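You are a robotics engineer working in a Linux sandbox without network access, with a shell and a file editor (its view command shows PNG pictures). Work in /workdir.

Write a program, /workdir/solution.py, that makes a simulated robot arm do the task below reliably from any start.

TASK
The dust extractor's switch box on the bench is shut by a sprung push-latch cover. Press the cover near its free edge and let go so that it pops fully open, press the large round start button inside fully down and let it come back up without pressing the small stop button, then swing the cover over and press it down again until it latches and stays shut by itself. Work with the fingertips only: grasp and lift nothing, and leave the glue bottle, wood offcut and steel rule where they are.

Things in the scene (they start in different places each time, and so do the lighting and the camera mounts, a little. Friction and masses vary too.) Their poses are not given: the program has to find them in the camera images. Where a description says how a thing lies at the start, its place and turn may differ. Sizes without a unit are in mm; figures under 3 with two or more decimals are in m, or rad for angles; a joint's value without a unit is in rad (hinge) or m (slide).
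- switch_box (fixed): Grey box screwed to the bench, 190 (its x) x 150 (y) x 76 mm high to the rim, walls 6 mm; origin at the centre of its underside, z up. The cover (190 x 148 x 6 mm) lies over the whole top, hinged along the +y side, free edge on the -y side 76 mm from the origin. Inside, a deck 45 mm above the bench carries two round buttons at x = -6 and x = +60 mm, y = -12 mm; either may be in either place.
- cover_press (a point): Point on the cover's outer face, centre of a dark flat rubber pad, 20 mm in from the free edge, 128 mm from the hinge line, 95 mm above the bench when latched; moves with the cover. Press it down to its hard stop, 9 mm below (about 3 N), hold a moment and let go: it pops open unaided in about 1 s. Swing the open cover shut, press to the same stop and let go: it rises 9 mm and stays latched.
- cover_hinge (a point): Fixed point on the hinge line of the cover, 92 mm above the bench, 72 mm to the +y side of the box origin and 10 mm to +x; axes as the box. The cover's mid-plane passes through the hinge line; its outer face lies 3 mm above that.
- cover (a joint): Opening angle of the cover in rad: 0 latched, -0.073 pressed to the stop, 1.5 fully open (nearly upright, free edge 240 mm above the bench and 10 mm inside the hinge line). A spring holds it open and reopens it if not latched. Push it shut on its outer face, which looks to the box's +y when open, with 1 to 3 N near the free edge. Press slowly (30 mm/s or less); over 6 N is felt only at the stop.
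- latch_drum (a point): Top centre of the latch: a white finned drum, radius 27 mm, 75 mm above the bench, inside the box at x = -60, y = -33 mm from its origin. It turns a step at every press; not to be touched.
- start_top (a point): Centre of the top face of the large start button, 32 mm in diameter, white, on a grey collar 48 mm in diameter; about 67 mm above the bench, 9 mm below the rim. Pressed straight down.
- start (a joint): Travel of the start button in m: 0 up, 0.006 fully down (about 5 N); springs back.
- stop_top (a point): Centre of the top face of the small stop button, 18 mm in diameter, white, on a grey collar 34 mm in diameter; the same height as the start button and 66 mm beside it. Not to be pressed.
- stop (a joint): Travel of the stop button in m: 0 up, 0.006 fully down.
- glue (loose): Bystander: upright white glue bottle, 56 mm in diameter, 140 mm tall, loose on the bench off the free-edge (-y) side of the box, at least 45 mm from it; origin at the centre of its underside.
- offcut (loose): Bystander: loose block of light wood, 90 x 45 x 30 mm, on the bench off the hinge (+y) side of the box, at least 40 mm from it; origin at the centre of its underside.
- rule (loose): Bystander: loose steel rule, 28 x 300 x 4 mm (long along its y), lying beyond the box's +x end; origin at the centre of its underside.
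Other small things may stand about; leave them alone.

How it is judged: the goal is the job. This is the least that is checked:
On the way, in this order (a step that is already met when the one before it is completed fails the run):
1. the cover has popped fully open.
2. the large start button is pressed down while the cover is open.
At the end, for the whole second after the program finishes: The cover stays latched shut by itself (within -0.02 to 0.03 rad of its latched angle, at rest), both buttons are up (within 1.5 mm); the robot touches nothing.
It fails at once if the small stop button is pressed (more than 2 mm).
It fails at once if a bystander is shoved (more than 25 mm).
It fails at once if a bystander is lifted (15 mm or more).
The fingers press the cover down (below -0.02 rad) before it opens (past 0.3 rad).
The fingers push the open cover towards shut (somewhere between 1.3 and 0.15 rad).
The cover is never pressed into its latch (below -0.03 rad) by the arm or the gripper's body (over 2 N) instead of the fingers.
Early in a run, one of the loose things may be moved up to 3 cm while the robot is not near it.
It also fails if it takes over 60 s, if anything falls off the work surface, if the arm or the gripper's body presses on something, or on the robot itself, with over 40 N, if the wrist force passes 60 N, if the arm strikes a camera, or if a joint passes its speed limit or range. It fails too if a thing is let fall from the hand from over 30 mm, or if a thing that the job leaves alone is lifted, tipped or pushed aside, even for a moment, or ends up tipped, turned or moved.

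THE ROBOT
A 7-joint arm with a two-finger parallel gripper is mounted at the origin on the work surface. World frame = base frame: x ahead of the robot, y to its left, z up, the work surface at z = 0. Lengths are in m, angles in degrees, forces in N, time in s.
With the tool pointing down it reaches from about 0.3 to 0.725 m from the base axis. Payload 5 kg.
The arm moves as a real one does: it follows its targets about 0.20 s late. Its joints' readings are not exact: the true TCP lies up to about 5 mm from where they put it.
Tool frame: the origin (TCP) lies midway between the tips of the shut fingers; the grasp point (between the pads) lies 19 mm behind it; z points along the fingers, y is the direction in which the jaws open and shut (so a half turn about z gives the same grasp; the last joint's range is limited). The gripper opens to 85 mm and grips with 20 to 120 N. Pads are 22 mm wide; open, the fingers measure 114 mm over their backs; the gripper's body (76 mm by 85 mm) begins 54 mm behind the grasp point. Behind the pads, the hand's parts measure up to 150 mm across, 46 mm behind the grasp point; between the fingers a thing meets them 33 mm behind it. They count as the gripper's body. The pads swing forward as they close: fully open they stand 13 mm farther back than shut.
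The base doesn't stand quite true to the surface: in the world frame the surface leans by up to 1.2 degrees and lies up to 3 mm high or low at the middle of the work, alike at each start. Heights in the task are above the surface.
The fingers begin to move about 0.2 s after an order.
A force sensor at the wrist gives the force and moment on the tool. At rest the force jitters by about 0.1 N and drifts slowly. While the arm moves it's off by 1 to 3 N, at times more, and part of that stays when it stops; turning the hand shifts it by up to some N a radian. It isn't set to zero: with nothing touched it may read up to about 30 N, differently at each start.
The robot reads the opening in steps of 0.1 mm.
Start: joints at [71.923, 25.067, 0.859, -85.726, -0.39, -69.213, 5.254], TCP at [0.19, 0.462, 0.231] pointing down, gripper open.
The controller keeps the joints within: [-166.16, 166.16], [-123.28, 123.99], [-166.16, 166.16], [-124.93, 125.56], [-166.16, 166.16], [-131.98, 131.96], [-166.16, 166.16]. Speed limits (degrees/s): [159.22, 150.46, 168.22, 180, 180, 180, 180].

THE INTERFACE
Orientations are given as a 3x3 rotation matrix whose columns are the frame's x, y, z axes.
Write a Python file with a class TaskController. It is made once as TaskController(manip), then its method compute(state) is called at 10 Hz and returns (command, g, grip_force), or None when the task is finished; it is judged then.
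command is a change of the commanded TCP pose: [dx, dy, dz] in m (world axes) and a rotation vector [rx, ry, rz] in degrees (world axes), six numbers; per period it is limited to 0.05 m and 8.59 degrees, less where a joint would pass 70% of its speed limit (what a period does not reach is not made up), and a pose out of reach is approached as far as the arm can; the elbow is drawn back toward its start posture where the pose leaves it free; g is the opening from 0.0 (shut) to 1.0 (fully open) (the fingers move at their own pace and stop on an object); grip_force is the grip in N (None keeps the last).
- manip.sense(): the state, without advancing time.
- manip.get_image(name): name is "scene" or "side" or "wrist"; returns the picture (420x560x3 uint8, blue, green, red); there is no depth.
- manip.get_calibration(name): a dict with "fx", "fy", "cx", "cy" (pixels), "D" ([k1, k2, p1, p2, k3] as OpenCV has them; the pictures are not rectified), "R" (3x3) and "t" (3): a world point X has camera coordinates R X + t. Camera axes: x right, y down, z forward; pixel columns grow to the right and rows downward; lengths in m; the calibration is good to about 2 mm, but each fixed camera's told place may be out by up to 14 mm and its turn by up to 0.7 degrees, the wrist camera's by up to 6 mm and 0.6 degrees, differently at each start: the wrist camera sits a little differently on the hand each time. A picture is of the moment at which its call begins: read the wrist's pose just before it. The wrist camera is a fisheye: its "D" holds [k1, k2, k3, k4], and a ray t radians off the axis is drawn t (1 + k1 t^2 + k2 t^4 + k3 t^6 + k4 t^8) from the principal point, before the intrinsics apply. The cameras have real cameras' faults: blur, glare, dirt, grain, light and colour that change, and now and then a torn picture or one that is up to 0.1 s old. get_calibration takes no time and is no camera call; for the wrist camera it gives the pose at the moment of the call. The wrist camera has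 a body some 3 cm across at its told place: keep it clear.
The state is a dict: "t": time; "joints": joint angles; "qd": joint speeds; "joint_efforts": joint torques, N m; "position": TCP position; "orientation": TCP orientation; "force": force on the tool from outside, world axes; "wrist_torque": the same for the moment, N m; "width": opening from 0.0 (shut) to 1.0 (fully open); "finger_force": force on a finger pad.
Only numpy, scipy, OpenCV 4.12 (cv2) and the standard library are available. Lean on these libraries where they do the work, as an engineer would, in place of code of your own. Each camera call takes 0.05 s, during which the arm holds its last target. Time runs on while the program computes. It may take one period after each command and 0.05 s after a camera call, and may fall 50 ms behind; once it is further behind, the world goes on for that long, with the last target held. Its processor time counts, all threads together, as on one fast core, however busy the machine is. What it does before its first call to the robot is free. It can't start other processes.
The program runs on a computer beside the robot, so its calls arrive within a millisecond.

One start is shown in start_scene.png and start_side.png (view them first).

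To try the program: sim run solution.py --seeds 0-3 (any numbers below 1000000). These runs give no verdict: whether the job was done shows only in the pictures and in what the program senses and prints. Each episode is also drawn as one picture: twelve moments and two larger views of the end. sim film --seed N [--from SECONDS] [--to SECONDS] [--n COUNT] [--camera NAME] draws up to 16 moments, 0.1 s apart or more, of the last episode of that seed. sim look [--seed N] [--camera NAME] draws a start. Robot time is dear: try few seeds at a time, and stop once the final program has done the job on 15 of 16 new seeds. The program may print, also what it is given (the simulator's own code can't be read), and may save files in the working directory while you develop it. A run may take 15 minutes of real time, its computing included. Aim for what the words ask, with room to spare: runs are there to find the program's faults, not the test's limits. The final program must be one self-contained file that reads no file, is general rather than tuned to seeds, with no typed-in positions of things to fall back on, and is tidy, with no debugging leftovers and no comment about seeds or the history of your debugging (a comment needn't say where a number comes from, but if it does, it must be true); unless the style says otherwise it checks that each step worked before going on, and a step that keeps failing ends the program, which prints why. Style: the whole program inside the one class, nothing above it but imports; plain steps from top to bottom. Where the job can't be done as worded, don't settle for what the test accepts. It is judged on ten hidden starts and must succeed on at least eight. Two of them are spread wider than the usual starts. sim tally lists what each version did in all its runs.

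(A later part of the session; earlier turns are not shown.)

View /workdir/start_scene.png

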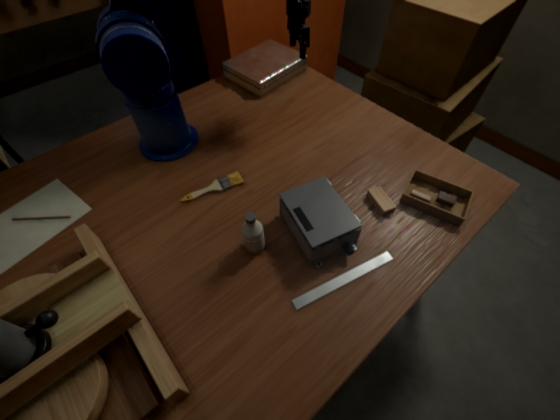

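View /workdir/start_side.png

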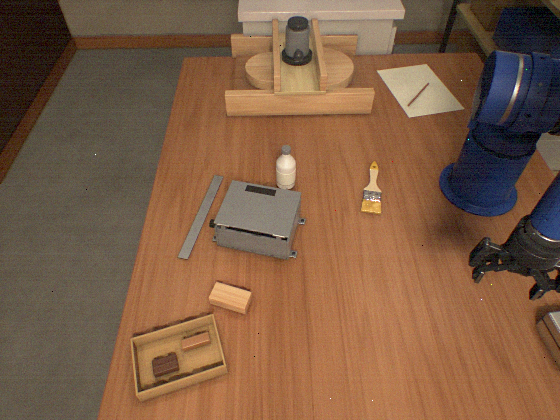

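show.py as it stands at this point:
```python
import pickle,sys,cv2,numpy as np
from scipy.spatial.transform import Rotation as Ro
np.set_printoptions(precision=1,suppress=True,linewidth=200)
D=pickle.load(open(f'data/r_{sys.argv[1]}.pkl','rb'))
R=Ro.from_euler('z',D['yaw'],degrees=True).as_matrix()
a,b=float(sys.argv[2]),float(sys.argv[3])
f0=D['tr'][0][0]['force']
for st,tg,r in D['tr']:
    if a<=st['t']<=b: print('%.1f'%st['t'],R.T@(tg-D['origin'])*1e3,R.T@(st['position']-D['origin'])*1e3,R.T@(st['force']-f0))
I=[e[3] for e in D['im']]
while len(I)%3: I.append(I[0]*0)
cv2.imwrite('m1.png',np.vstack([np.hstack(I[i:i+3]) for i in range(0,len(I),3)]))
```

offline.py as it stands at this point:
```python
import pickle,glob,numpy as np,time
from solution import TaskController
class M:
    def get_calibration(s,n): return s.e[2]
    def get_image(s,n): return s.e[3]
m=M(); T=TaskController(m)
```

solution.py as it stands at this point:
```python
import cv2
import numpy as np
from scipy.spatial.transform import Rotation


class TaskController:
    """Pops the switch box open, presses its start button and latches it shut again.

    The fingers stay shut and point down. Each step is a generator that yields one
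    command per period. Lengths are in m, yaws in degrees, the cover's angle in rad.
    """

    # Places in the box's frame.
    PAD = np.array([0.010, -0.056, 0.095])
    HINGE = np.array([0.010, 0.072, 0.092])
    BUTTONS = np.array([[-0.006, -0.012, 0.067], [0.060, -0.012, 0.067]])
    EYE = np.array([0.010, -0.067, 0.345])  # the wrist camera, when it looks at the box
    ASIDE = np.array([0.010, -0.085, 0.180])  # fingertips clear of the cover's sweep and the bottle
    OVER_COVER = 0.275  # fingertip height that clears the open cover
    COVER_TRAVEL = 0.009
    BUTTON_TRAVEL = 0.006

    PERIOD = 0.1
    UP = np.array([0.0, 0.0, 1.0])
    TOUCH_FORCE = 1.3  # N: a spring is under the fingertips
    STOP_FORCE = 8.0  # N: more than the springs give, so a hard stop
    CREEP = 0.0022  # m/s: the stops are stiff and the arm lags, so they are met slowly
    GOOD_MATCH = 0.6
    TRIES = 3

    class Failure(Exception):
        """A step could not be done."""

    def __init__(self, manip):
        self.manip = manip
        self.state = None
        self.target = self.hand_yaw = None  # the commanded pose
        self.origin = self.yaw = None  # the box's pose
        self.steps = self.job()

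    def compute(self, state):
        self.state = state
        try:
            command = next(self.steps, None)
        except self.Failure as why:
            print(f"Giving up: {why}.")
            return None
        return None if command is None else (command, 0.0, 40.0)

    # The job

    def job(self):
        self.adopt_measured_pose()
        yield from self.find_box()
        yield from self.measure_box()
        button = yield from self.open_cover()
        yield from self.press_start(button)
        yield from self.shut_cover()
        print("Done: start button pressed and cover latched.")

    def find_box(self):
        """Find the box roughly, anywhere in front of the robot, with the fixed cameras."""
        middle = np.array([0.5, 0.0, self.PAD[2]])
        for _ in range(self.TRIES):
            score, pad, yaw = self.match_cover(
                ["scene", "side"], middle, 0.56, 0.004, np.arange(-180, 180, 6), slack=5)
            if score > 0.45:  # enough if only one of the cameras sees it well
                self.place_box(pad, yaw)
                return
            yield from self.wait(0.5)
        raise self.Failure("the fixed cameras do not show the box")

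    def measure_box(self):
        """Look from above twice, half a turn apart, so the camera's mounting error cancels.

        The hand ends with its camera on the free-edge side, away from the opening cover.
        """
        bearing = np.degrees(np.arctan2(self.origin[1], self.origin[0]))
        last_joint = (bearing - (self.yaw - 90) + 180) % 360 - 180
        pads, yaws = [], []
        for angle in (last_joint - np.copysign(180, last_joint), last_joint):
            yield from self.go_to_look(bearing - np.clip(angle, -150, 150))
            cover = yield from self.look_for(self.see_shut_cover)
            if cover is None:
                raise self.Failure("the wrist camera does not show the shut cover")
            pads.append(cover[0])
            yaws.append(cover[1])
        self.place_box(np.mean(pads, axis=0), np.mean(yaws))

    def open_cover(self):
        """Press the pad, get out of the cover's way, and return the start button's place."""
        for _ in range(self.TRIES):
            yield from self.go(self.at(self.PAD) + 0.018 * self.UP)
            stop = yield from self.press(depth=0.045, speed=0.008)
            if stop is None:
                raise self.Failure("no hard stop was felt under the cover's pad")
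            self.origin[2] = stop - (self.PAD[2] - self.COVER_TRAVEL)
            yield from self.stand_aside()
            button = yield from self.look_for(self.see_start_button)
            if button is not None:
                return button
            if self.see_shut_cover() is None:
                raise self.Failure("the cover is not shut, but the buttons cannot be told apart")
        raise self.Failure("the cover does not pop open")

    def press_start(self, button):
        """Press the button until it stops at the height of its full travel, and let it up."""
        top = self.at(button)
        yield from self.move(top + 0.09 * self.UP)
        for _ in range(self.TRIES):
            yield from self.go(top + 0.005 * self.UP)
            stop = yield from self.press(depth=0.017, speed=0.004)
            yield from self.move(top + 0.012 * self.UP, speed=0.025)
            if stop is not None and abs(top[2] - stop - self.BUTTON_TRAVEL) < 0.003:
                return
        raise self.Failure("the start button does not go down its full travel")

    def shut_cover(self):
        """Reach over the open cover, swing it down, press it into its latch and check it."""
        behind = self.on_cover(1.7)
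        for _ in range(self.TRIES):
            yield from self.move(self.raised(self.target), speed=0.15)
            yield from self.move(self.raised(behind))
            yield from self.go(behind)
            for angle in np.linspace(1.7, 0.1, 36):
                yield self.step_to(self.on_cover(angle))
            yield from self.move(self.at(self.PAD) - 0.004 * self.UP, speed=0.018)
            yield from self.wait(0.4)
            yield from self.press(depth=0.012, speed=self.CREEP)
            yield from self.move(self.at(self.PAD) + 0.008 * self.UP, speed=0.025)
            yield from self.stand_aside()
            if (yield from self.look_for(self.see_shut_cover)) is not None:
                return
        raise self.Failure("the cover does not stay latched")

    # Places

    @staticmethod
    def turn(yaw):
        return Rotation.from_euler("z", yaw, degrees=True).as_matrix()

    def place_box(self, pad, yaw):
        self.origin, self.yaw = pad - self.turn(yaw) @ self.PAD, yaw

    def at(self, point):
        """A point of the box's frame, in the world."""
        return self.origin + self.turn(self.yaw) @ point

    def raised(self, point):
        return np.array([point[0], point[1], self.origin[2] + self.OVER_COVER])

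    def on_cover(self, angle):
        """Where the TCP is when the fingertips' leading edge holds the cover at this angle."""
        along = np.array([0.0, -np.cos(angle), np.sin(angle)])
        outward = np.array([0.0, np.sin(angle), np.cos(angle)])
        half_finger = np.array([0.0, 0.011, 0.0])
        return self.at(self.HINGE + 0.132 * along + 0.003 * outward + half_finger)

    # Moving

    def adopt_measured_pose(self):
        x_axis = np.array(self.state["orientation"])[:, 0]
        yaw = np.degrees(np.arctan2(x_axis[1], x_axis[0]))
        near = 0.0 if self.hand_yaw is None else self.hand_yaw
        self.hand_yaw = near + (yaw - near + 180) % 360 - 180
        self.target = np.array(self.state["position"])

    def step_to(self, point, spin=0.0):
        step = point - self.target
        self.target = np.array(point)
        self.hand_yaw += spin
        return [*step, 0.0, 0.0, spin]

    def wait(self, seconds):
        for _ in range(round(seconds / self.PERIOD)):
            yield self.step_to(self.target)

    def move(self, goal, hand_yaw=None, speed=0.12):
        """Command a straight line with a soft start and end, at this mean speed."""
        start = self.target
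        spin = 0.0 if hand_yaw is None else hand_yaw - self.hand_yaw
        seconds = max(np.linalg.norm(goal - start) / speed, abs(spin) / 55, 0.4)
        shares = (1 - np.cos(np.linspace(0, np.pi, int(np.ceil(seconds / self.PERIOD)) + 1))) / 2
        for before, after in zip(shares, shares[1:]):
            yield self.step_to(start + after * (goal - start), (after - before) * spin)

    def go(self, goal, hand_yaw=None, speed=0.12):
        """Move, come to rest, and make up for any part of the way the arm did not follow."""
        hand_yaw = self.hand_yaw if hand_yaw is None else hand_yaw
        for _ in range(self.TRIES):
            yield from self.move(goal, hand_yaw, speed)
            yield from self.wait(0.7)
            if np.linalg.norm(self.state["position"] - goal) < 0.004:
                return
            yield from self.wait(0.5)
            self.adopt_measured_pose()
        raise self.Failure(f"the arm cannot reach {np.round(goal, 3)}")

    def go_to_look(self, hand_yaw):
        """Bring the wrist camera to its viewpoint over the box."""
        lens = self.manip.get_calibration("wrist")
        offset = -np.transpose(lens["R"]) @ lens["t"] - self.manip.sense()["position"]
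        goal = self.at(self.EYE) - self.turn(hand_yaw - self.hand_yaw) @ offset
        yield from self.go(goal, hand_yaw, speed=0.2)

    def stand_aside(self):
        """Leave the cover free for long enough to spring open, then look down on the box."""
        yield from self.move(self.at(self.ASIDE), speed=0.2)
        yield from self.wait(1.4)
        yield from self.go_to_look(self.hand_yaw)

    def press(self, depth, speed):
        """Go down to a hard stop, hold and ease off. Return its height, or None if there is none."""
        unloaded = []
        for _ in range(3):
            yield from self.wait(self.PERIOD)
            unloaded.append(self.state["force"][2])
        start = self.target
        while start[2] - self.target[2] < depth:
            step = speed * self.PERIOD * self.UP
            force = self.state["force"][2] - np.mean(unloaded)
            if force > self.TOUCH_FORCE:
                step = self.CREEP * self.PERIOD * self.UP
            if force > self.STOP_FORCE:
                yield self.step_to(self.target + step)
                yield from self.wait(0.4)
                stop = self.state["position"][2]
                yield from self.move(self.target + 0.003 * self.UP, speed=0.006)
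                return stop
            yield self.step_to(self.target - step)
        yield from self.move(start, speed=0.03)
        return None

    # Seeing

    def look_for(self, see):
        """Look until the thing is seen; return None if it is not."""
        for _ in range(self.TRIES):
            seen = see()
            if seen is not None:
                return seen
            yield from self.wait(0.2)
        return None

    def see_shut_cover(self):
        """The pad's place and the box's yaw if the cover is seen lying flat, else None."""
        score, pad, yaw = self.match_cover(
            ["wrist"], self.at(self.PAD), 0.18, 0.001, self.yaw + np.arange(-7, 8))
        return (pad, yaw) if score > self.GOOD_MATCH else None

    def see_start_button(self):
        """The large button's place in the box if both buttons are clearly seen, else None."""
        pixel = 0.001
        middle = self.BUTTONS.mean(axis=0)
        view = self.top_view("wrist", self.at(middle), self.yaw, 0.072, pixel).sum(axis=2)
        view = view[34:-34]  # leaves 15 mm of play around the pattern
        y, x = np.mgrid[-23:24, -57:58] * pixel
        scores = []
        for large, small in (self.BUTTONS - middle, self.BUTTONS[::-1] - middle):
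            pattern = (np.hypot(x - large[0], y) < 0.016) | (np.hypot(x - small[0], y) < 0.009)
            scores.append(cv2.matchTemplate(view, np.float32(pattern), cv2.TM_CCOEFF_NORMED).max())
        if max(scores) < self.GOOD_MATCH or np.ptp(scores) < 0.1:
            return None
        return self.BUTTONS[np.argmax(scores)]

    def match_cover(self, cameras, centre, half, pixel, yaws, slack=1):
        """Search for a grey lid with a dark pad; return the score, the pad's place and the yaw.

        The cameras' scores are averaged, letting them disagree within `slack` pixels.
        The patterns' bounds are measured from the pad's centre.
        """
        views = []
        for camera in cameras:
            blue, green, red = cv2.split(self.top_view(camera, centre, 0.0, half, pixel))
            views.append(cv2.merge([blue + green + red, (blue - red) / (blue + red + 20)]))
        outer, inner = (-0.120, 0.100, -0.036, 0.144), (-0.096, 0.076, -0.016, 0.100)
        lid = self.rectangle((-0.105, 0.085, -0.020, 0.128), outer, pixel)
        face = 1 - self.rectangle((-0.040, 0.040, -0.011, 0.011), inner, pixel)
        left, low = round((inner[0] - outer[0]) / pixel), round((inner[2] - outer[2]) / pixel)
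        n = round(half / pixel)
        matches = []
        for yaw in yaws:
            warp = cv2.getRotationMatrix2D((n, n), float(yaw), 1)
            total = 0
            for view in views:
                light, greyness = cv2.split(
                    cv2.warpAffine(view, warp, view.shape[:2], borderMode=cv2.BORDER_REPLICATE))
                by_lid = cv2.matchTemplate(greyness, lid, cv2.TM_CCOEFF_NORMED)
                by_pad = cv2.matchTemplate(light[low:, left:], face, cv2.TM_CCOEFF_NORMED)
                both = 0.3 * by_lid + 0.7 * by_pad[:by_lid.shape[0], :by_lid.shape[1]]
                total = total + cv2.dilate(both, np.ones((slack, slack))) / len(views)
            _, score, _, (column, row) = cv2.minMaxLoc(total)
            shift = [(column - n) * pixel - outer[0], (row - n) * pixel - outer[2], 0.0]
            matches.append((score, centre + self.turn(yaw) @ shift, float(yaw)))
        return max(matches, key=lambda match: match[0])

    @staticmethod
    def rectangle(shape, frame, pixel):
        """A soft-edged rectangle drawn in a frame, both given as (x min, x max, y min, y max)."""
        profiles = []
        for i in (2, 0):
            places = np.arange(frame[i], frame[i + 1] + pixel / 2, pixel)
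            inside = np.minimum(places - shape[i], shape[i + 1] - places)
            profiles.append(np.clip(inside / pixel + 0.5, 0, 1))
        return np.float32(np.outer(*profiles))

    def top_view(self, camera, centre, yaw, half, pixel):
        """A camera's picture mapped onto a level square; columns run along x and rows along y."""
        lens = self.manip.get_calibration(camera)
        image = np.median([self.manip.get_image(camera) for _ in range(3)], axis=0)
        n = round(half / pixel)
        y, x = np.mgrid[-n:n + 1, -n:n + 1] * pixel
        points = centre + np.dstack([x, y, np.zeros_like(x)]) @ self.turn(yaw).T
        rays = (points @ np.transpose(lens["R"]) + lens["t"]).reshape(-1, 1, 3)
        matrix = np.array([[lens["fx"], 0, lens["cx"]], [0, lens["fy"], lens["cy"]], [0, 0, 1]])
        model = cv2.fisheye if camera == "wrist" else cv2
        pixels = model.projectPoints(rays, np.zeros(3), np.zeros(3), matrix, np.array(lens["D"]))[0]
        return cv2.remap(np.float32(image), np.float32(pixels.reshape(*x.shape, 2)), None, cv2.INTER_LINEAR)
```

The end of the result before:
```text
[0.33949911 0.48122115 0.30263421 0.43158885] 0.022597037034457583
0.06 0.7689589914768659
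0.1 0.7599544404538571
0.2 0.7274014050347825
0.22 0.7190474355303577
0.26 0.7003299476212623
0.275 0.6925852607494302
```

```bash
cd /workdir; python - <<'E'
import pickle,glob,numpy as np,itertools
from scipy.spatial.transform import Rotation as Ro
S=[st for f in glob.glob('data/r_*') for st,_,_ in pickle.load(open(f,'rb'))['tr'][::5]]
for sg in itertools.product((1,-1),repeat=2):
  A=[];B=[]
  for st in S:
    q=st['joints']*[1,1,sg[0],sg[1],1,-1,1]
    R2=Ro.from_euler('ZY',q[:2],degrees=True);R4=R2*Ro.from_euler('ZY',q[2:4],degrees=True)
    A.append(np.c_[[0,0,1],R2.apply([0,0,1]),R4.apply([0,0,1]),R2.apply([0,1,0])]);B.append(st['position'])
  A=np.vstack(A);B=np.hstack(B);x=np.linalg.lstsq(A,B,rcond=None)[0];print(sg,x,np.std(A@x-B),[round(float(np.sqrt((x[1]+x[2])**2-(z-x[0])**2)),3) for z in (.06,.2,.22,.275)])
E
```

```text
(1, 1) [-0.43667011  0.83767504 -0.05051857 -0.02631257] 0.054143447682581766 [0.611, 0.463, 0.434, 0.336]
(1, -1) [-0.05900771  0.44974138  0.32715371 -0.04078269] 0.008082305531216126 [0.768, 0.732, 0.725, 0.701]
(-1, 1) [-0.4903325   0.8652397  -0.00845676 -0.02322771] 0.05511999872286597 [0.657, 0.507, 0.479, 0.385]
(-1, -1) [-0.17514269  0.56034074  0.2412166  -0.0110526 ] 0.03781930495476202 [0.766, 0.708, 0.697, 0.663]
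```

```bash
cd /workdir; python - <<'E'
s=open('solution.py').read()
def rep(a,b):
    global s
    assert s.count(a)==1,a
    s=s.replace(a,b)
rep("CREEP = 0.0022","CREEP = 0.0027")
rep("depth=0.045, speed=0.008","depth=0.045, speed=0.010")
rep("""top + 0.005 * self.UP)
            stop = yield from self.press(depth=0.017, speed=0.004)
            yield from self.move(top + 0.012 * self.UP, speed=0.025)""","""top + 0.005 * self.UP)
            stop = yield from self.press(depth=0.017, speed=0.006)
            yield from self.move(top + 0.025 * self.UP, speed=0.04)""")
rep("""        behind = self.on_cover(1.7)
        for _ in range(self.TRIES):
            yield from self.move(self.raised(self.target), speed=0.15)
            yield from self.move(self.raised(behind))
            yield from self.go(behind)
            for angle in np.linspace(1.7, 0.1, 36):
                yield self.step_to(self.on_cover(angle))
            yield from self.move(self.at(self.PAD) - 0.004 * self.UP, speed=0.018)
            yield from self.wait(0.4)
            yield from self.press(depth=0.012, speed=self.CREEP)
            yield from self.move(self.at(self.PAD) + 0.008 * self.UP, speed=0.025)
            yield from self.stand_aside()
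            if (yield from self.look_for(self.see_shut_cover)) is not None:
                return
""","""        for _ in range(self.TRIES):
            yield from self.move(self.at(self.ABOVE_FRONT), speed=0.16)
            yield from self.move(self.at(self.ABOVE_BACK), speed=0.14)
            yield from self.go(self.on_cover(1.7))
            for angle in np.linspace(1.7, 0.1, 33):
                yield self.step_to(self.on_cover(angle))
            yield from self.move(self.at(self.PAD) - 0.005 * self.UP, speed=0.018)
            if (yield from self.press(depth=0.012, speed=self.CREEP)) is None:
                raise self.Failure("no hard stop was felt on shutting the cover")
            yield from self.move(self.at(self.PAD) + 0.010 * self.UP, speed=0.025)
            yield from self.stand_aside()
            if (yield from self.look_for(self.see_shut_cover)) is not None:
                return
            if self.see_start_button() is None:
                raise self.Failure("the cover is seen neither latched nor open")
""")
rep("""    OVER_COVER = 0.275  # fingertip height that clears the open cover
""","""    ABOVE_FRONT = np.array([0.010, -0.012, 0.275])  # from here the fingertips cross the open cover
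    ABOVE_BACK = np.array([0.010, 0.103, 0.275])  # to here
""")
rep("""    def raised(self, point):
        return np.array([point[0], point[1], self.origin[2] + self.OVER_COVER])

""","")
rep("self.go(goal, hand_yaw, speed=0.2)","self.go(goal, hand_yaw, speed=speed)")
rep("def go_to_look(self, hand_yaw):","def go_to_look(self, hand_yaw, speed):")
rep("np.clip(angle, -150, 150))","np.clip(angle, -150, 150), speed=0.27)")
rep("self.go_to_look(self.hand_yaw)","self.go_to_look(self.hand_yaw, speed=0.16)")
rep("self.wait(1.4)","self.wait(1.0)")
rep("""                stop = self.state["position"][2]
                yield from self.move(self.target + 0.003 * self.UP, speed=0.006)
                return stop
""","""                return self.state["position"][2]
""")
rep("Go down to a hard stop, hold and ease off.","Go down to a hard stop and hold there.")
rep("""        unloaded = []
""","""        readings = []
""")
rep("unloaded.append","readings.append");rep("np.mean(unloaded)","np.mean(readings)")
open('solution.py','w').write(s)
w=open('wrap.txt').read()
w=w.replace("s._id = int(_t.time()*1000) % 10**9","s._id = int(np.abs(m.sense()['force']).sum()*1e4)")
open('wrap.txt','w').write(w)
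E
cat solution.py wrap.txt > dev.py; sim run dev.py --seeds 5-8
```

```text
seed 5: ran (42.95 s, 1.25 s of it while the program computed)
  peaks (forces smoothed over 0.04 s; joint_speed as a share of its limit): {'wrist_N': 23.64, 'joint_speed': 0.49}
  printed:
    0.0 ['scene', 'side'] 0.91 [ 0.6454 -0.1045  0.095 ] -12.0 j7 5
    4.6 ['wrist'] 0.92 [ 0.6549 -0.0984  0.095 ] -12.0 j7 -90
    8.9 ['wrist'] 0.91 [ 0.6488 -0.1032  0.095 ] -12.0 j7 102
    17.1 press stop 81.6 peak 17.2 took 6.2
      btn 0.87 [-2 -3]
      btn 0.61 [-4 -5]
       [-0.006 -0.012  0.067]
    26.1 press stop 61.1 peak 13.0 took 3.8
    37.5 press stop 86.0 peak 12.3 took 2.8
    41.3 ['wrist'] 0.95 [ 0.6495 -0.1023  0.0906] -12.0 j7 107
    Done: start button pressed and cover latched.
    log 109474
seed 6: ran (43.18 s, 1.48 s of it while the program computed)
  peaks (forces smoothed over 0.04 s; joint_speed as a share of its limit): {'wrist_N': 29.01, 'joint_speed': 0.49}
  printed:
    0.0 ['scene', 'side'] 0.91 [ 0.5205 -0.1185  0.095 ] 6.0 j7 5
    4.5 ['wrist'] 0.93 [ 0.5269 -0.1144  0.095 ] 9.0 j7 -115
    8.9 ['wrist'] 0.88 [ 0.5225 -0.1121  0.095 ] 9.0 j7 76
    17.5 press stop 82.8 peak 20.0 took 6.5
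      btn 0.83 [-1  3]
      btn 0.36 [-4  1]
       [-0.006 -0.012  0.067]
    26.4 press stop 61.3 peak 14.0 took 3.8
    37.7 press stop 86.2 peak 12.8 took 2.7
    41.4 ['wrist'] 0.89 [ 0.5224 -0.1116  0.0918] 9.0 j7 86
    Done: start button pressed and cover latched.
    log 133810
seed 7: ran (41.94 s, 0.84 s of it while the program computed)
  peaks (forces smoothed over 0.04 s; joint_speed as a share of its limit): {'wrist_N': 28.53, 'joint_speed': 0.49}
  printed:
    0.0 ['scene', 'side'] 0.88 [0.5726 0.0336 0.095 ] -12.0 j7 5
    3.6 ['wrist'] 0.90 [0.575  0.0351 0.095 ] -14.0 j7 -80
    7.9 ['wrist'] 0.89 [0.5782 0.0395 0.095 ] -14.0 j7 111
    15.9 press stop 82.2 peak 21.6 took 6.0
      btn 0.49 [1 1]
      btn 0.92 [1 3]
       [ 0.06  -0.012  0.067]
    25.0 press stop 60.6 peak 13.2 took 4.0
    36.5 press stop 86.1 peak 13.6 took 2.8
    40.3 ['wrist'] 0.89 [0.5783 0.04   0.0912] -14.0 j7 119
    Done: start button pressed and cover latched.
    log 88013
seed 8: ran (42.35 s, 1.35 s of it while the program computed)
  peaks (forces smoothed over 0.04 s; joint_speed as a share of its limit): {'wrist_N': 29.19, 'joint_speed': 0.48}
  printed:
    0.0 ['scene', 'side'] 0.87 [0.5887 0.0246 0.095 ] 18.0 j7 5
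    4.2 ['wrist'] 0.95 [0.5835 0.044  0.095 ] 18.0 j7 -109
    8.6 ['wrist'] 0.87 [0.5821 0.0498 0.095 ] 17.0 j7 81
    16.6 press stop 82.2 peak 21.0 took 6.0
      btn 0.87 [-1  3]
      btn 0.53 [-2  2]
       [-0.006 -0.012  0.067]
    25.6 press stop 61.3 peak 15.6 took 3.8
    37.0 press stop 86.1 peak 14.1 took 2.8
    40.8 ['wrist'] 0.95 [0.5819 0.0497 0.0912] 17.5 j7 91
    Done: start button pressed and cover latched.
    log 61020
seed 5 drawn, picture: /workdir/pics/film_9_5.png
seed 6 drawn, picture: /workdir/pics/film_9_6.png
seed 7 drawn, picture: /workdir/pics/film_9_7.png
seed 8 drawn, picture: /workdir/pics/film_9_8.png
4 run
```

```bash
cd /workdir; python show.py 109474 0 0; python - <<'E'
import pickle,numpy as np
np.set_printoptions(precision=3,suppress=True,linewidth=200)
D=pickle.load(open('data/r_109474.pkl','rb'));print(D['origin'])
for st,tg,_ in D['tr'][::12]: print('%.1f r %.3f z %.3f'%(st['t'],np.hypot(*st['position'][:2]),st['position'][2]),st['joints'].round(0))
E
```

View /workdir/m1.png

View /workdir/pics/film_9_5.png

```text
0.0 [-556.9  396.9  235.1] [-558.5  398.5  235.1] [0. 0. 0.]
[ 0.654 -0.044 -0.004]
0.0 r 0.500 z 0.231 [ 72.  25.   1. -86.  -0. -69.   5.]
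2.2 r 0.418 z 0.225 [ 55.  17.  -7. -99.   2. -64. -23.]
3.4 r 0.556 z 0.212 [ -3.  34.  -5. -75.   3. -70. -84.]
4.6 r 0.632 z 0.203 [-15.  44.   4. -58.  -3. -78. -90.]
6.1 r 0.639 z 0.206 [-11.  45.   1. -55.  -1. -80. -49.]
7.3 r 0.667 z 0.206 [ -1.  53.  -6. -42.   5. -85.  52.]
8.5 r 0.685 z 0.204 [  1.  55.  -2. -36.   2. -88. 101.]
10.0 r 0.668 z 0.143 [ -4.  53.   2. -51.  -1. -76.  99.]
11.2 r 0.660 z 0.114 [ -7.  52.   4. -57.  -3. -71.  99.]
12.4 r 0.660 z 0.104 [ -8.  52.   6. -59.  -5. -69. 100.]
13.6 r 0.660 z 0.092 [ -9.  52.   8. -60.  -7. -68. 101.]
14.8 r 0.660 z 0.086 [ -9.  52.   9. -61.  -7. -67. 101.]
16.0 r 0.660 z 0.083 [ -9.  53.   9. -61.  -8. -67. 101.]
17.2 r 0.660 z 0.082 [ -9.  53.   9. -62.  -8. -67. 102.]
18.4 r 0.659 z 0.176 [-13.  47.  11. -55.  -9. -78.  99.]
19.6 r 0.691 z 0.200 [ -5.  52.  16. -42. -13. -87. 107.]
21.0 r 0.648 z 0.150 [ -6.  47.  11. -60.  -8. -74. 106.]
22.2 r 0.648 z 0.069 [ -6.  52.   9. -66.  -8. -63. 106.]
23.4 r 0.648 z 0.064 [ -5.  52.   9. -66.  -8. -63. 106.]
24.6 r 0.648 z 0.059 [ -5.  52.   9. -66.  -8. -62. 106.]
25.8 r 0.648 z 0.057 [ -5.  53.   9. -66.  -8. -62. 106.]
27.0 r 0.648 z 0.086 [ -5.  51.   9. -65.  -8. -65. 106.]
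28.2 r 0.665 z 0.269 [ -7.  46.  16. -42. -11. -93. 105.]
29.4 r 0.688 z 0.247 [  2.  51.  20. -35. -15. -96. 115.]
30.6 r 0.685 z 0.219 [  2.  50.  17. -42. -13. -90. 115.]
31.8 r 0.668 z 0.204 [ -4.  48.  14. -50. -11. -84. 109.]
33.0 r 0.661 z 0.148 [ -9.  49.  12. -57.  -9. -75. 104.]
34.2 r 0.660 z 0.097 [-10.  51.  11. -61.  -9. -68. 102.]
35.4 r 0.660 z 0.086 [-10.  52.  10. -62.  -9. -67. 102.]
36.6 r 0.660 z 0.082 [-10.  52.  10. -62.  -9. -67. 102.]
37.8 r 0.660 z 0.082 [-10.  52.  10. -62.  -9. -67. 102.]
39.0 r 0.660 z 0.167 [-12.  48.  11. -56.  -9. -77. 100.]
40.2 r 0.661 z 0.182 [-13.  47.  12. -54.  -9. -79. 100.]
```

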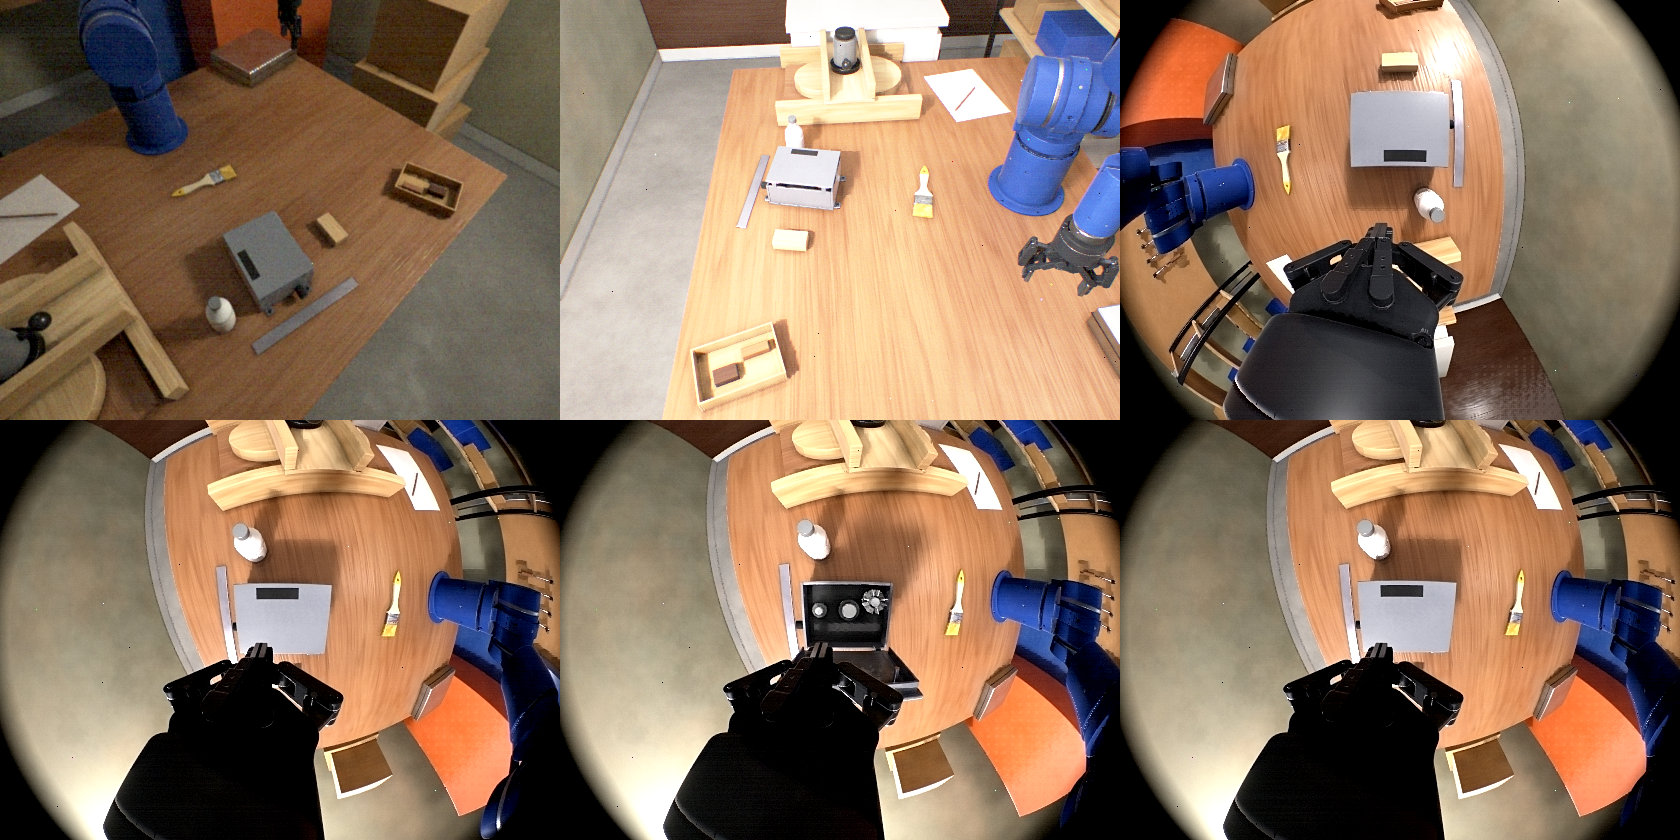

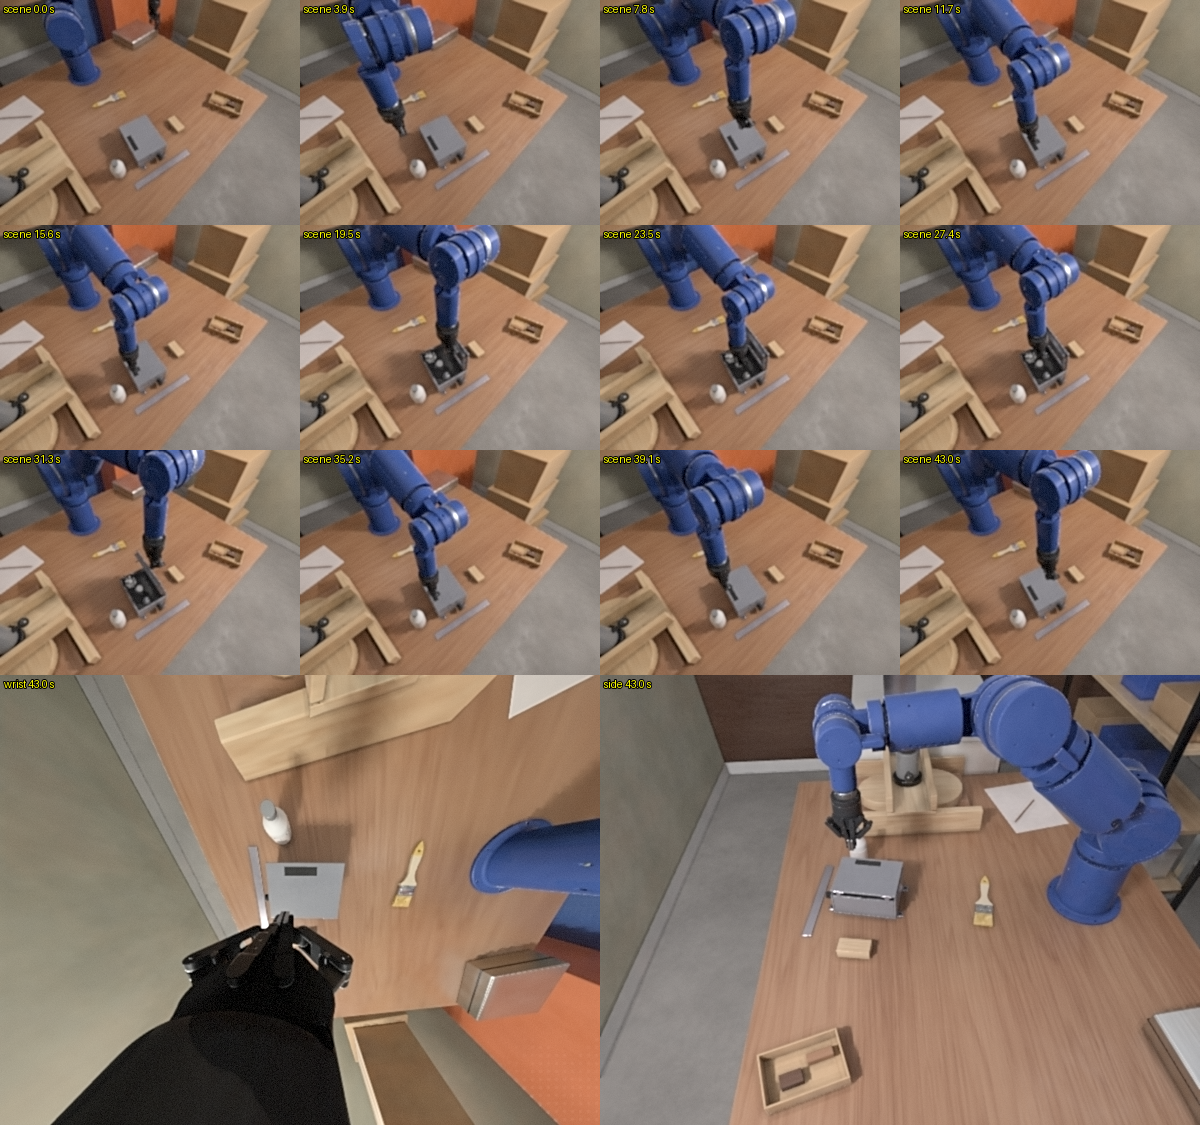

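```bash
cd /workdir; cat > btn.py <<'E'
from offline import *
import cv2
out=[]
for f in sorted(glob.glob('data/r_*')):
    D=pickle.load(open(f,'rb'))
    if '217252888' in f: e=D['im'][4]
    else: e=D['im'][4]
    m.e=e;T.origin,T.yaw=D['origin'],D['yaw']
    v=T.top_view('wrist',T.at(T.BUTTONS.mean(0)),T.yaw,.072,.001)[34:-34]; out.append(cv2.resize(v,None,fx=3,fy=3))
    g=v.sum(2); r=np.hypot(*np.mgrid[-23:24,-23:24])
    S=[[cv2.matchTemplate(g[:,c-38:c+39],np.float32(r<k),cv2.TM_CCOEFF_NORMED).max() for k in (16,9)] for c in (39,105)]
    print(f,np.round(S,2).tolist(),round((S[0][0]+S[1][1])/2,2),round((S[0][1]+S[1][0])/2,2))
while len(out)%4: out.append(out[0]*0)
cv2.imwrite('m1.png',np.vstack([np.hstack(out[i:i+4]) for i in range(0,len(out),4)]))
E
python btn.py
```

View /workdir/m1.png

```text
data/r_109474.pkl [[0.9300000071525574, 0.5199999809265137], [0.8100000023841858, 0.800000011920929]] 0.87 0.66
data/r_133810.pkl [[0.8500000238418579, 0.49000000953674316], [0.6800000071525574, 0.8500000238418579]] 0.85 0.59
data/r_217252888.pkl [[0.8199999928474426, 0.75], [0.8799999952316284, 0.49000000953674316]] 0.65 0.82
data/r_217510623.pkl [[0.699999988079071, 0.8799999952316284], [0.9300000071525574, 0.5199999809265137]] 0.61 0.9
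data/r_61020.pkl [[0.8999999761581421, 0.5099999904632568], [0.8100000023841858, 0.8100000023841858]] 0.85 0.66
data/r_88013.pkl [[0.75, 0.8700000047683716], [0.9300000071525574, 0.5099999904632568]] 0.63 0.9
[ WARN:0@2.430] global loadsave.cpp:1063 imwrite_ Unsupported depth image for selected encoder is fallbacked to CV_8U.
```

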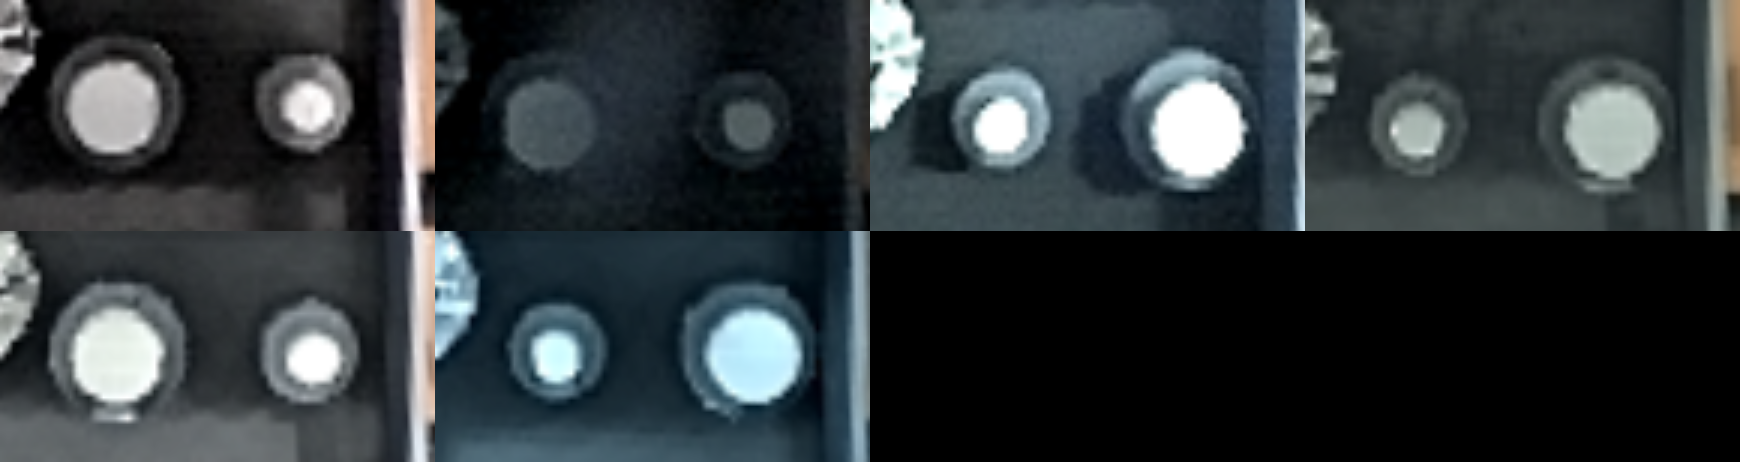

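```bash
cd /workdir; sed -i 's/np.float32(r<k)/np.float32(.65*(r<k)+.35*(r<k+8))/; s/np.round(S,2).tolist()/np.round(np.float64(S),2).tolist()/' btn.py; python btn.py 2>/dev/null
python - <<'E'
s=open('solution.py').read()
def rep(a,b):
    global s
    assert s.count(a)==1,a
    s=s.replace(a,b)
i=s.index('        pixel = 0.001\n        middle'); j=s.index('    def match_cover')
s=s[:i]+'''        radius = np.hypot(*np.mgrid[-23:24, -23:24])  # mm, one to a pixel
        large = np.float32(0.65 * (radius < 16) + 0.35 * (radius < 24))  # white top on a grey collar
        small = np.float32(0.65 * (radius < 9) + 0.35 * (radius < 17))
        fits = []
        for place in self.BUTTONS:
            view = self.top_view("wrist", self.at(place), self.yaw, 0.038, 0.001).sum(axis=2)
            fits.append([cv2.matchTemplate(view, pattern, cv2.TM_CCOEFF_NORMED).max()
                         for pattern in (large, small)])
        scores = [(fits[0][0] + fits[1][1]) / 2, (fits[1][0] + fits[0][1]) / 2]
        if max(scores) < self.GOOD_MATCH or np.ptp(scores) < 0.08:
            return None
        return self.BUTTONS[np.argmax(scores)]

'''+s[j:]
rep('''    PERIOD = 0.1
''','''    PERIOD = 0.1
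    REACH = 0.735  # fingertips to base with the hand pointing down and the elbow still bent
''')
rep('''    def on_cover(self, angle):''','''    def in_reach(self, point):
        """The point, slid up to 70 mm along the hinge's direction if it is too far for the arm."""
        axis = self.turn(self.yaw)[:, 0]
        for slide in np.linspace(0, np.copysign(0.07, axis @ point), 71):
            if np.linalg.norm(point - slide * axis) < self.REACH:
                break
        return point - slide * axis

    def on_cover(self, angle):''')
rep("return self.at(self.HINGE + 0.132 * along + 0.003 * outward + half_finger)","return self.in_reach(self.at(self.HINGE + 0.132 * along + 0.003 * outward + half_finger))")
rep("self.at(self.ABOVE_FRONT)","self.in_reach(self.at(self.ABOVE_FRONT))")
rep("self.at(self.ABOVE_BACK)","self.in_reach(self.at(self.ABOVE_BACK))")
rep("self.at(self.ASIDE)","self.in_reach(self.at(self.ASIDE))")
rep("self.go(goal, hand_yaw, speed=speed)","self.go(self.in_reach(goal), hand_yaw, speed)")
rep("yield from self.move(top + 0.09 * self.UP)","yield from self.move(top + 0.07 * self.UP)")
rep("self.at(self.PAD) - 0.005 * self.UP, speed=0.018","self.in_reach(self.at(self.PAD)) - 0.005 * self.UP, speed=0.018")
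rep("self.move(self.at(self.PAD) + 0.010 * self.UP, speed=0.025)","self.move(self.target + 0.020 * self.UP, speed=0.025)")
open('solution.py','w').write(s)
w=open('wrap.txt').read()
w=w.replace("print('  btn %.2f'%m[1],np.array(m[3])-15)","print('  btn %.2f'%m[1],np.array(m[3])-15,end='')")
open('wrap.txt','w').write(w)
E
# Fault-injection variant: shortened reach (forces the full slide) and a first latching press that stays too shallow
cat solution.py wrap.txt > fault.py; cat >> fault.py <<'E'
_B2=TaskController
class TaskController(_B2):
    REACH=0.60
    n=0
    def press(s,**k):
        s.n+=1
        if s.n==3:
            return 0.0
        return (yield from _B2.press(s,**k))
    def move(s,goal,hand_yaw=None,speed=0.12):
        if s.n==2 and speed==0.018: goal=goal+[0,0,0.012]
        yield from _B2.move(s,goal,hand_yaw,speed)
E
sim run fault.py --seeds 2
```

```text
data/r_109474.pkl [[0.94, 0.8], [0.76, 0.91]] 0.92 0.78
data/r_133810.pkl [[0.84, 0.71], [0.63, 0.88]] 0.86 0.67
data/r_217252888.pkl [[0.75, 0.87], [0.88, 0.76]] 0.76 0.87
data/r_217510623.pkl [[0.65, 0.91], [0.91, 0.8]] 0.73 0.91
data/r_61020.pkl [[0.91, 0.77], [0.75, 0.91]] 0.91 0.76
data/r_88013.pkl [[0.7, 0.93], [0.93, 0.8]] 0.75 0.93
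seed 2: ran (55.28 s, 1.48 s of it while the program computed)
  peaks (forces smoothed over 0.04 s; joint_speed as a share of its limit): {'wrist_N': 34.23, 'joint_speed': 0.49}
  printed:
    0.0 ['scene', 'side'] 0.92 [ 0.636 -0.064  0.095] 0.0 j7 5
    4.3 ['wrist'] 0.92 [ 0.6277 -0.0799  0.095 ] -1.0 j7 -102
    8.7 ['wrist'] 0.93 [ 0.6229 -0.0678  0.095 ] -1.0 j7 89
    16.9 press stop 81.9 peak 18.1 took 6.1
      btn 0.68 [-5  3]  btn 0.92 [-3  4]  btn 0.91 [-5  5]  btn 0.80 [-4  5]   [ 0.06  -0.012  0.067]
    26.5 press stop 60.6 peak 12.5 took 4.0
    38.5 ['wrist'] 0.34 [ 0.6353 -0.0696  0.0909] 1.0 j7 96
    39.0 ['wrist'] 0.34 [ 0.6352 -0.0686  0.0909] 1.0 j7 96
    39.4 ['wrist'] 0.34 [ 0.6352 -0.0686  0.0909] 1.0 j7 96
      btn 0.66 [-5  3]  btn 0.90 [-3  5]  btn 0.91 [-4  5]  btn 0.80 [-4  5]   [ 0.06  -0.012  0.067]
    49.9 press stop 86.5 peak 12.8 took 2.6
    53.7 ['wrist'] 0.94 [ 0.6244 -0.0678  0.0909] -1.0 j7 96
    Done: start button pressed and cover latched.
    log 123026
seed 2 drawn, picture: /workdir/pics/film_10_2.png
1 run
```

```bash
cd /workdir; cat > btn.py <<'E'
from offline import *
import cv2
r=np.hypot(*np.mgrid[-23:24,-23:24])
for f in sorted(glob.glob('data/r_*')):
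    D=pickle.load(open(f,'rb')); m.e=D['im'][4];T.origin,T.yaw=D['origin'],D['yaw']
    V=[T.top_view('wrist',T.at(p),T.yaw,.038,.001) for p in T.BUTTONS]
    row=[]
    for gain in (1,1.8):
      for pw,col in ((1,.35),(1,0),(2,0),(3,0)):
        S=[[cv2.matchTemplate((np.minimum(v*gain,255).sum(2)/765)**pw,np.float32((1-col)*(r<k)+col*(r<k+8)),cv2.TM_CCOEFF_NORMED).max() for k in (16,9)] for v in V]
        a,b=(S[0][0]+S[1][1])/2,(S[0][1]+S[1][0])/2; row.append('%.2f %+.2f'%(max(a,b),a-b))
    print(f[7:13],' | '.join(row))
E
python btn.py
```

View /workdir/pics/film_10_2.png

```text
109474 0.92 +0.14 | 0.87 +0.20 | 0.91 +0.30 | 0.90 +0.33 | 0.90 +0.09 | 0.78 +0.10 | 0.84 +0.17 | 0.85 +0.21
123026 0.91 -0.17 | 0.89 -0.25 | 0.92 -0.31 | 0.92 -0.34 | 0.90 -0.15 | 0.84 -0.21 | 0.90 -0.28 | 0.94 -0.34
133810 0.86 +0.19 | 0.85 +0.26 | 0.91 +0.34 | 0.90 +0.35 | 0.86 +0.19 | 0.85 +0.26 | 0.91 +0.34 | 0.90 +0.35
217252 0.87 -0.12 | 0.82 -0.17 | 0.88 -0.25 | 0.91 -0.30 | 0.74 -0.06 | 0.62 +0.02 | 0.66 +0.02 | 0.67 +0.01
217510 0.91 -0.18 | 0.90 -0.29 | 0.93 -0.35 | 0.92 -0.38 | 0.90 -0.17 | 0.86 -0.25 | 0.92 -0.33 | 0.95 -0.38
61020. 0.91 +0.15 | 0.85 +0.19 | 0.91 +0.29 | 0.92 +0.34 | 0.81 +0.09 | 0.63 -0.01 | 0.69 +0.04 | 0.74 +0.07
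88013. 0.93 -0.18 | 0.90 -0.27 | 0.93 -0.35 | 0.92 -0.38 | 0.90 -0.14 | 0.79 -0.14 | 0.88 -0.24 | 0.92 -0.32
```

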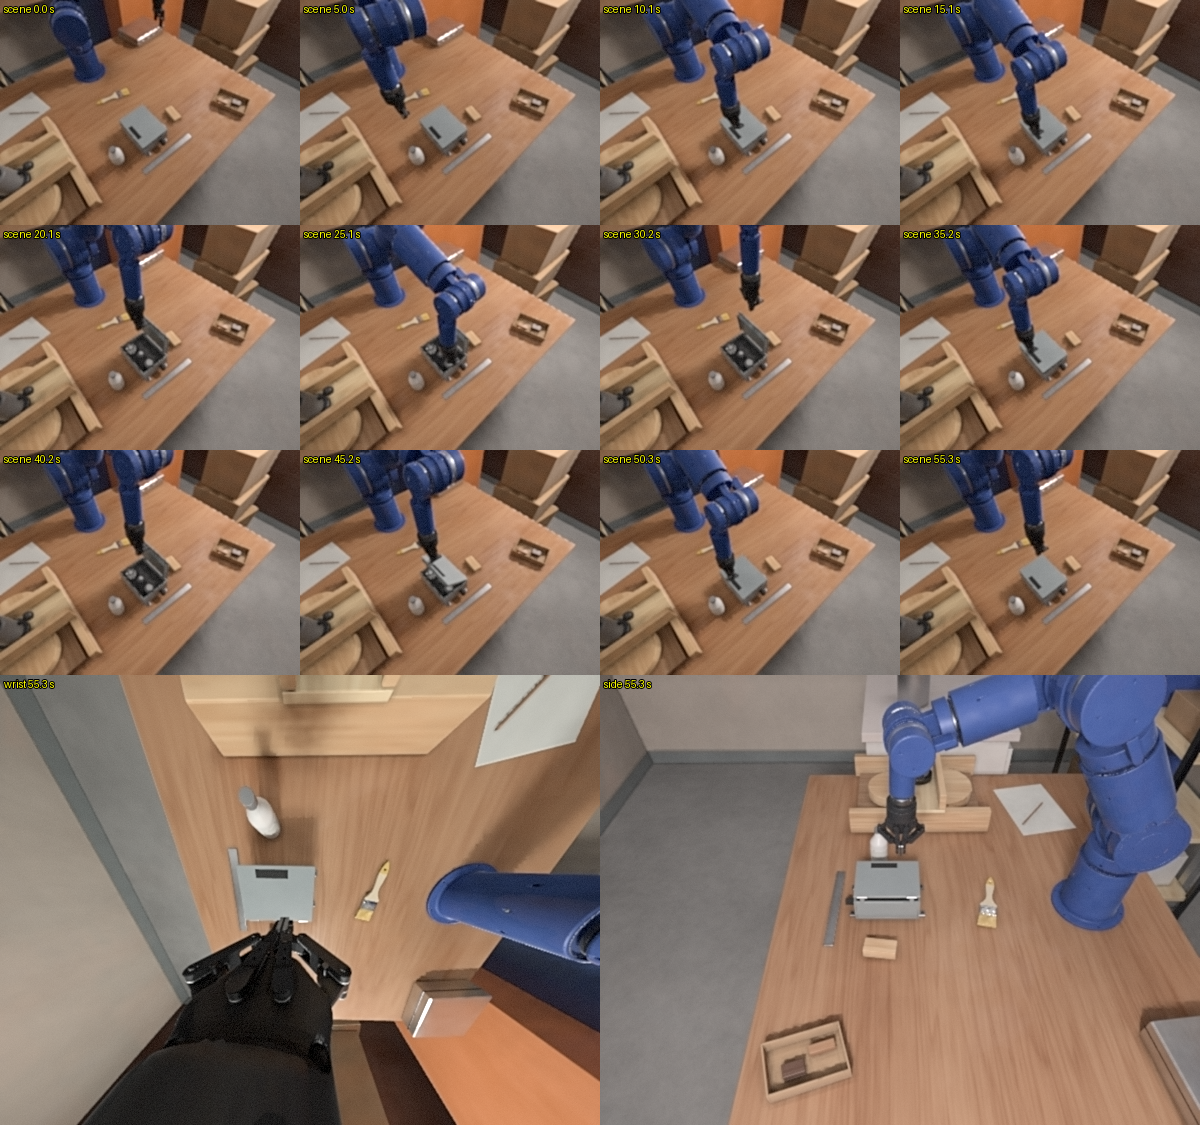

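```bash
cd /workdir; sed -i 's/((1,.35),(1,0),(2,0),(3,0))/((2,.15),(3,.15),(3,.25),(3,.35))/' btn.py; python btn.py; python show.py 123026 15.8 18; python show.py 123026 49.5 51.3;  python show.py 61020 16 17.6
```

```text
109474 0.93 +0.26 | 0.90 +0.29 | 0.89 +0.25 | 0.85 +0.20 | 0.88 +0.14 | 0.89 +0.18 | 0.90 +0.15 | 0.89 +0.12
123026 0.94 -0.27 | 0.93 -0.30 | 0.91 -0.26 | 0.88 -0.21 | 0.93 -0.24 | 0.96 -0.29 | 0.95 -0.25 | 0.93 -0.20
133810 0.91 +0.31 | 0.89 +0.31 | 0.87 +0.27 | 0.83 +0.24 | 0.91 +0.31 | 0.89 +0.31 | 0.87 +0.27 | 0.83 +0.24
217252 0.91 -0.21 | 0.92 -0.25 | 0.91 -0.21 | 0.89 -0.17 | 0.71 -0.02 | 0.73 -0.02 | 0.76 -0.03 | 0.79 -0.04
217510 0.94 -0.30 | 0.92 -0.32 | 0.90 -0.27 | 0.86 -0.22 | 0.94 -0.28 | 0.96 -0.32 | 0.94 -0.27 | 0.92 -0.22
61020. 0.93 +0.26 | 0.93 +0.30 | 0.91 +0.25 | 0.88 +0.21 | 0.77 +0.06 | 0.81 +0.08 | 0.84 +0.09 | 0.87 +0.09
88013. 0.94 -0.30 | 0.91 -0.32 | 0.89 -0.27 | 0.86 -0.22 | 0.92 -0.21 | 0.95 -0.27 | 0.95 -0.23 | 0.93 -0.19
15.8 [ 10.  -56.   86.6] [ 10.2 -55.7  88.2] [-1.   0.4  2.9]
15.9 [ 10.  -56.   86.4] [ 10.2 -55.7  88. ] [-1.6  0.7  3. ]
16.0 [ 10.  -56.   86.1] [ 10.2 -55.6  87.8] [-1.6  0.1  3.2]
16.1 [ 10.  -56.   85.8] [ 10.2 -55.6  87.7] [-2.1  0.5  3.1]
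16.2 [ 10.  -56.   85.6] [ 10.2 -55.6  87.4] [-2.1  0.7  3.3]
16.3 [ 10.  -56.   85.3] [ 10.2 -55.6  86.6] [-1.7  1.   5.6]
16.4 [ 10.  -56.   85.6] [ 10.2 -55.6  86.2] [-2.6  1.6  9.9]
16.5 [ 10.  -56.   85.6] [ 10.2 -55.6  86.2] [-3.2  2.  12.8]
16.6 [ 10.  -56.   85.6] [ 10.2 -55.6  86.1] [-4.2  2.3 14.7]
16.7 [ 10.  -56.   85.6] [ 10.3 -55.6  86.1] [-4.4  2.4 17. ]
16.8 [ 10.  -56.   85.6] [ 10.3 -55.6  86. ] [-5.1  2.5 18.5]
16.9 [  5.9 -57.9  91.9] [ 10.3 -55.6  86. ] [-5.3  2.7 20.5]
17.0 [ -5.2 -63.2 109.2] [ 10.3 -55.6  85.9] [-4.4  3.1 23.9]
17.1 [-20.5 -70.5 132.8] [  9.9 -55.8  85.8] [ 8.7 11.6 30.9]
17.2 [-35.8 -77.8 156.4] [  4.4 -57.5  89.2] [ 0.7  0.5 -0. ]
17.3 [-46.9 -83.1 173.7] [ -7.3 -59.3 102.4] [-0.2  1.6 -0.2]
17.4 [-51. -85. 180.] [-19.7 -65.7 125.3] [-0.6  1.   0. ]
17.5 [-51. -85. 180.] [-31.4 -74.  149.2] [-1.1  0.3  0.7]
17.6 [-51. -85. 180.] [-39.9 -79.6 166.2] [-0.7 -0.6  2.2]
17.7 [-51. -85. 180.] [-45.4 -81.9 174.4] [-1.1 -0.3  0.3]
17.8 [-51. -85. 180.] [-48.2 -83.1 176.5] [-0.4  0.   0.2]
17.9 [-51. -85. 180.] [-49.8 -83.5 176.7] [-1.  -0.2  0.1]
49.5 [-27.  -56.   85.4] [-26.7 -55.7  86.5] [-4.7 -2.3 14.2]
49.6 [-27.  -56.   85.4] [-26.7 -55.7  86.5] [-4.9 -1.9 15.1]
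49.7 [-27.  -56.   85.4] [-26.7 -55.7  86.5] [-5.  -2.  14.8]
49.8 [-27.  -56.   85.4] [-26.7 -55.7  86.5] [-4.8 -2.2 14.6]
49.9 [-27. -56.  86.] [-26.7 -55.7  86.5] [-5.1 -2.1 14.9]
50.0 [-27.  -56.   87.7] [-26.7 -55.7  86.5] [-4.8 -2.2 14.9]
50.1 [-27.  -56.   90.4] [-26.7 -55.7  86.5] [-4.9 -2.  14.8]
50.2 [-27.  -56.   93.7] [-26.7 -55.7  86.5] [-5.  -2.  14.9]
50.3 [-27.  -56.   97.1] [-26.7 -55.7  86.5] [-5.  -1.7 15.1]
50.4 [-27.  -56.  100.4] [-26.9 -55.7  86.5] [-0.8 -2.1 13.7]
50.5 [-27.  -56.  103.1] [-27.9 -55.7  86.9] [3.4 0.2 3.1]
50.6 [-27.  -56.  104.8] [-30.4 -55.6  89.3] [ 0.7 -1.5  1.6]
50.7 [-27.  -56.  105.4] [-29.5 -55.2  95. ] [-1.   0.1 -0.6]
50.8 [-29.3 -58.8 112.5] [-27.4 -55.3 100.8] [-0.7  0.3  0.1]
50.9 [-35.3 -66.  131.2] [-26.9 -55.7 104.2] [-0.6  0.5  0.1]
51.0 [-42.7 -75.  154.2] [-28.5 -56.8 107.3] [-0.8 -0.  -1. ]
51.1 [-48.7 -82.2 172.9] [-32.2 -60.7 116.3] [-0.4  1.  -2. ]
51.2 [-51. -85. 180.] [-37.6 -66.5 134.1] [-1.3  0.8 -1.3]
16.0 [ 10.  -56.   85.2] [ 10.3 -55.7  86.4] [-0.1  3.7  7.3]
16.1 [ 10.  -56.   85.5] [ 10.3 -55.7  86.3] [-0.8  4.4 11.2]
16.2 [ 10.  -56.   85.5] [ 10.3 -55.7  86.2] [-1.7  4.7 14.8]
16.3 [ 10.  -56.   85.5] [ 10.3 -55.7  86.1] [-2.3  5.  17.1]
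16.4 [ 10.  -56.   85.5] [ 10.3 -55.7  86.1] [-3.   5.4 18.8]
16.5 [ 10.  -56.   85.5] [ 10.4 -55.7  86. ] [-3.3  6.  21. ]
16.6 [ 10.  -58.8  94.5] [ 10.4 -55.7  86. ] [-3.8  5.9 23.1]
16.7 [ 10.  -66.  118.1] [ 10.4 -55.7  86. ] [-4.4  6.8 25.1]
16.8 [ 10.  -75.  147.3] [ 10.2 -55.8  85.9] [ 1.5 12.9 26.8]
16.9 [ 10.  -82.2 171. ] [  5.9 -57.9  91.7] [2.2 4.1 0.5]
17.0 [ 10. -85. 180.] [  5.2 -65.  111.4] [0.8 2.4 0.7]
17.1 [ 10. -85. 180.] [  8.  -73.8 137.9] [2.3 3.5 1. ]
17.2 [ 10. -85. 180.] [ 10.3 -80.6 159.2] [1.3 2.1 2.5]
17.3 [ 10. -85. 180.] [  9.9 -83.7 169.5] [1.5 2.1 1. ]
17.4 [ 10. -85. 180.] [  9.1 -84.1 173.4] [1.8 2.  0.5]
17.5 [ 10. -85. 180.] [  9.1 -83.9 175.6] [ 1.4  1.9 -0.2]
```

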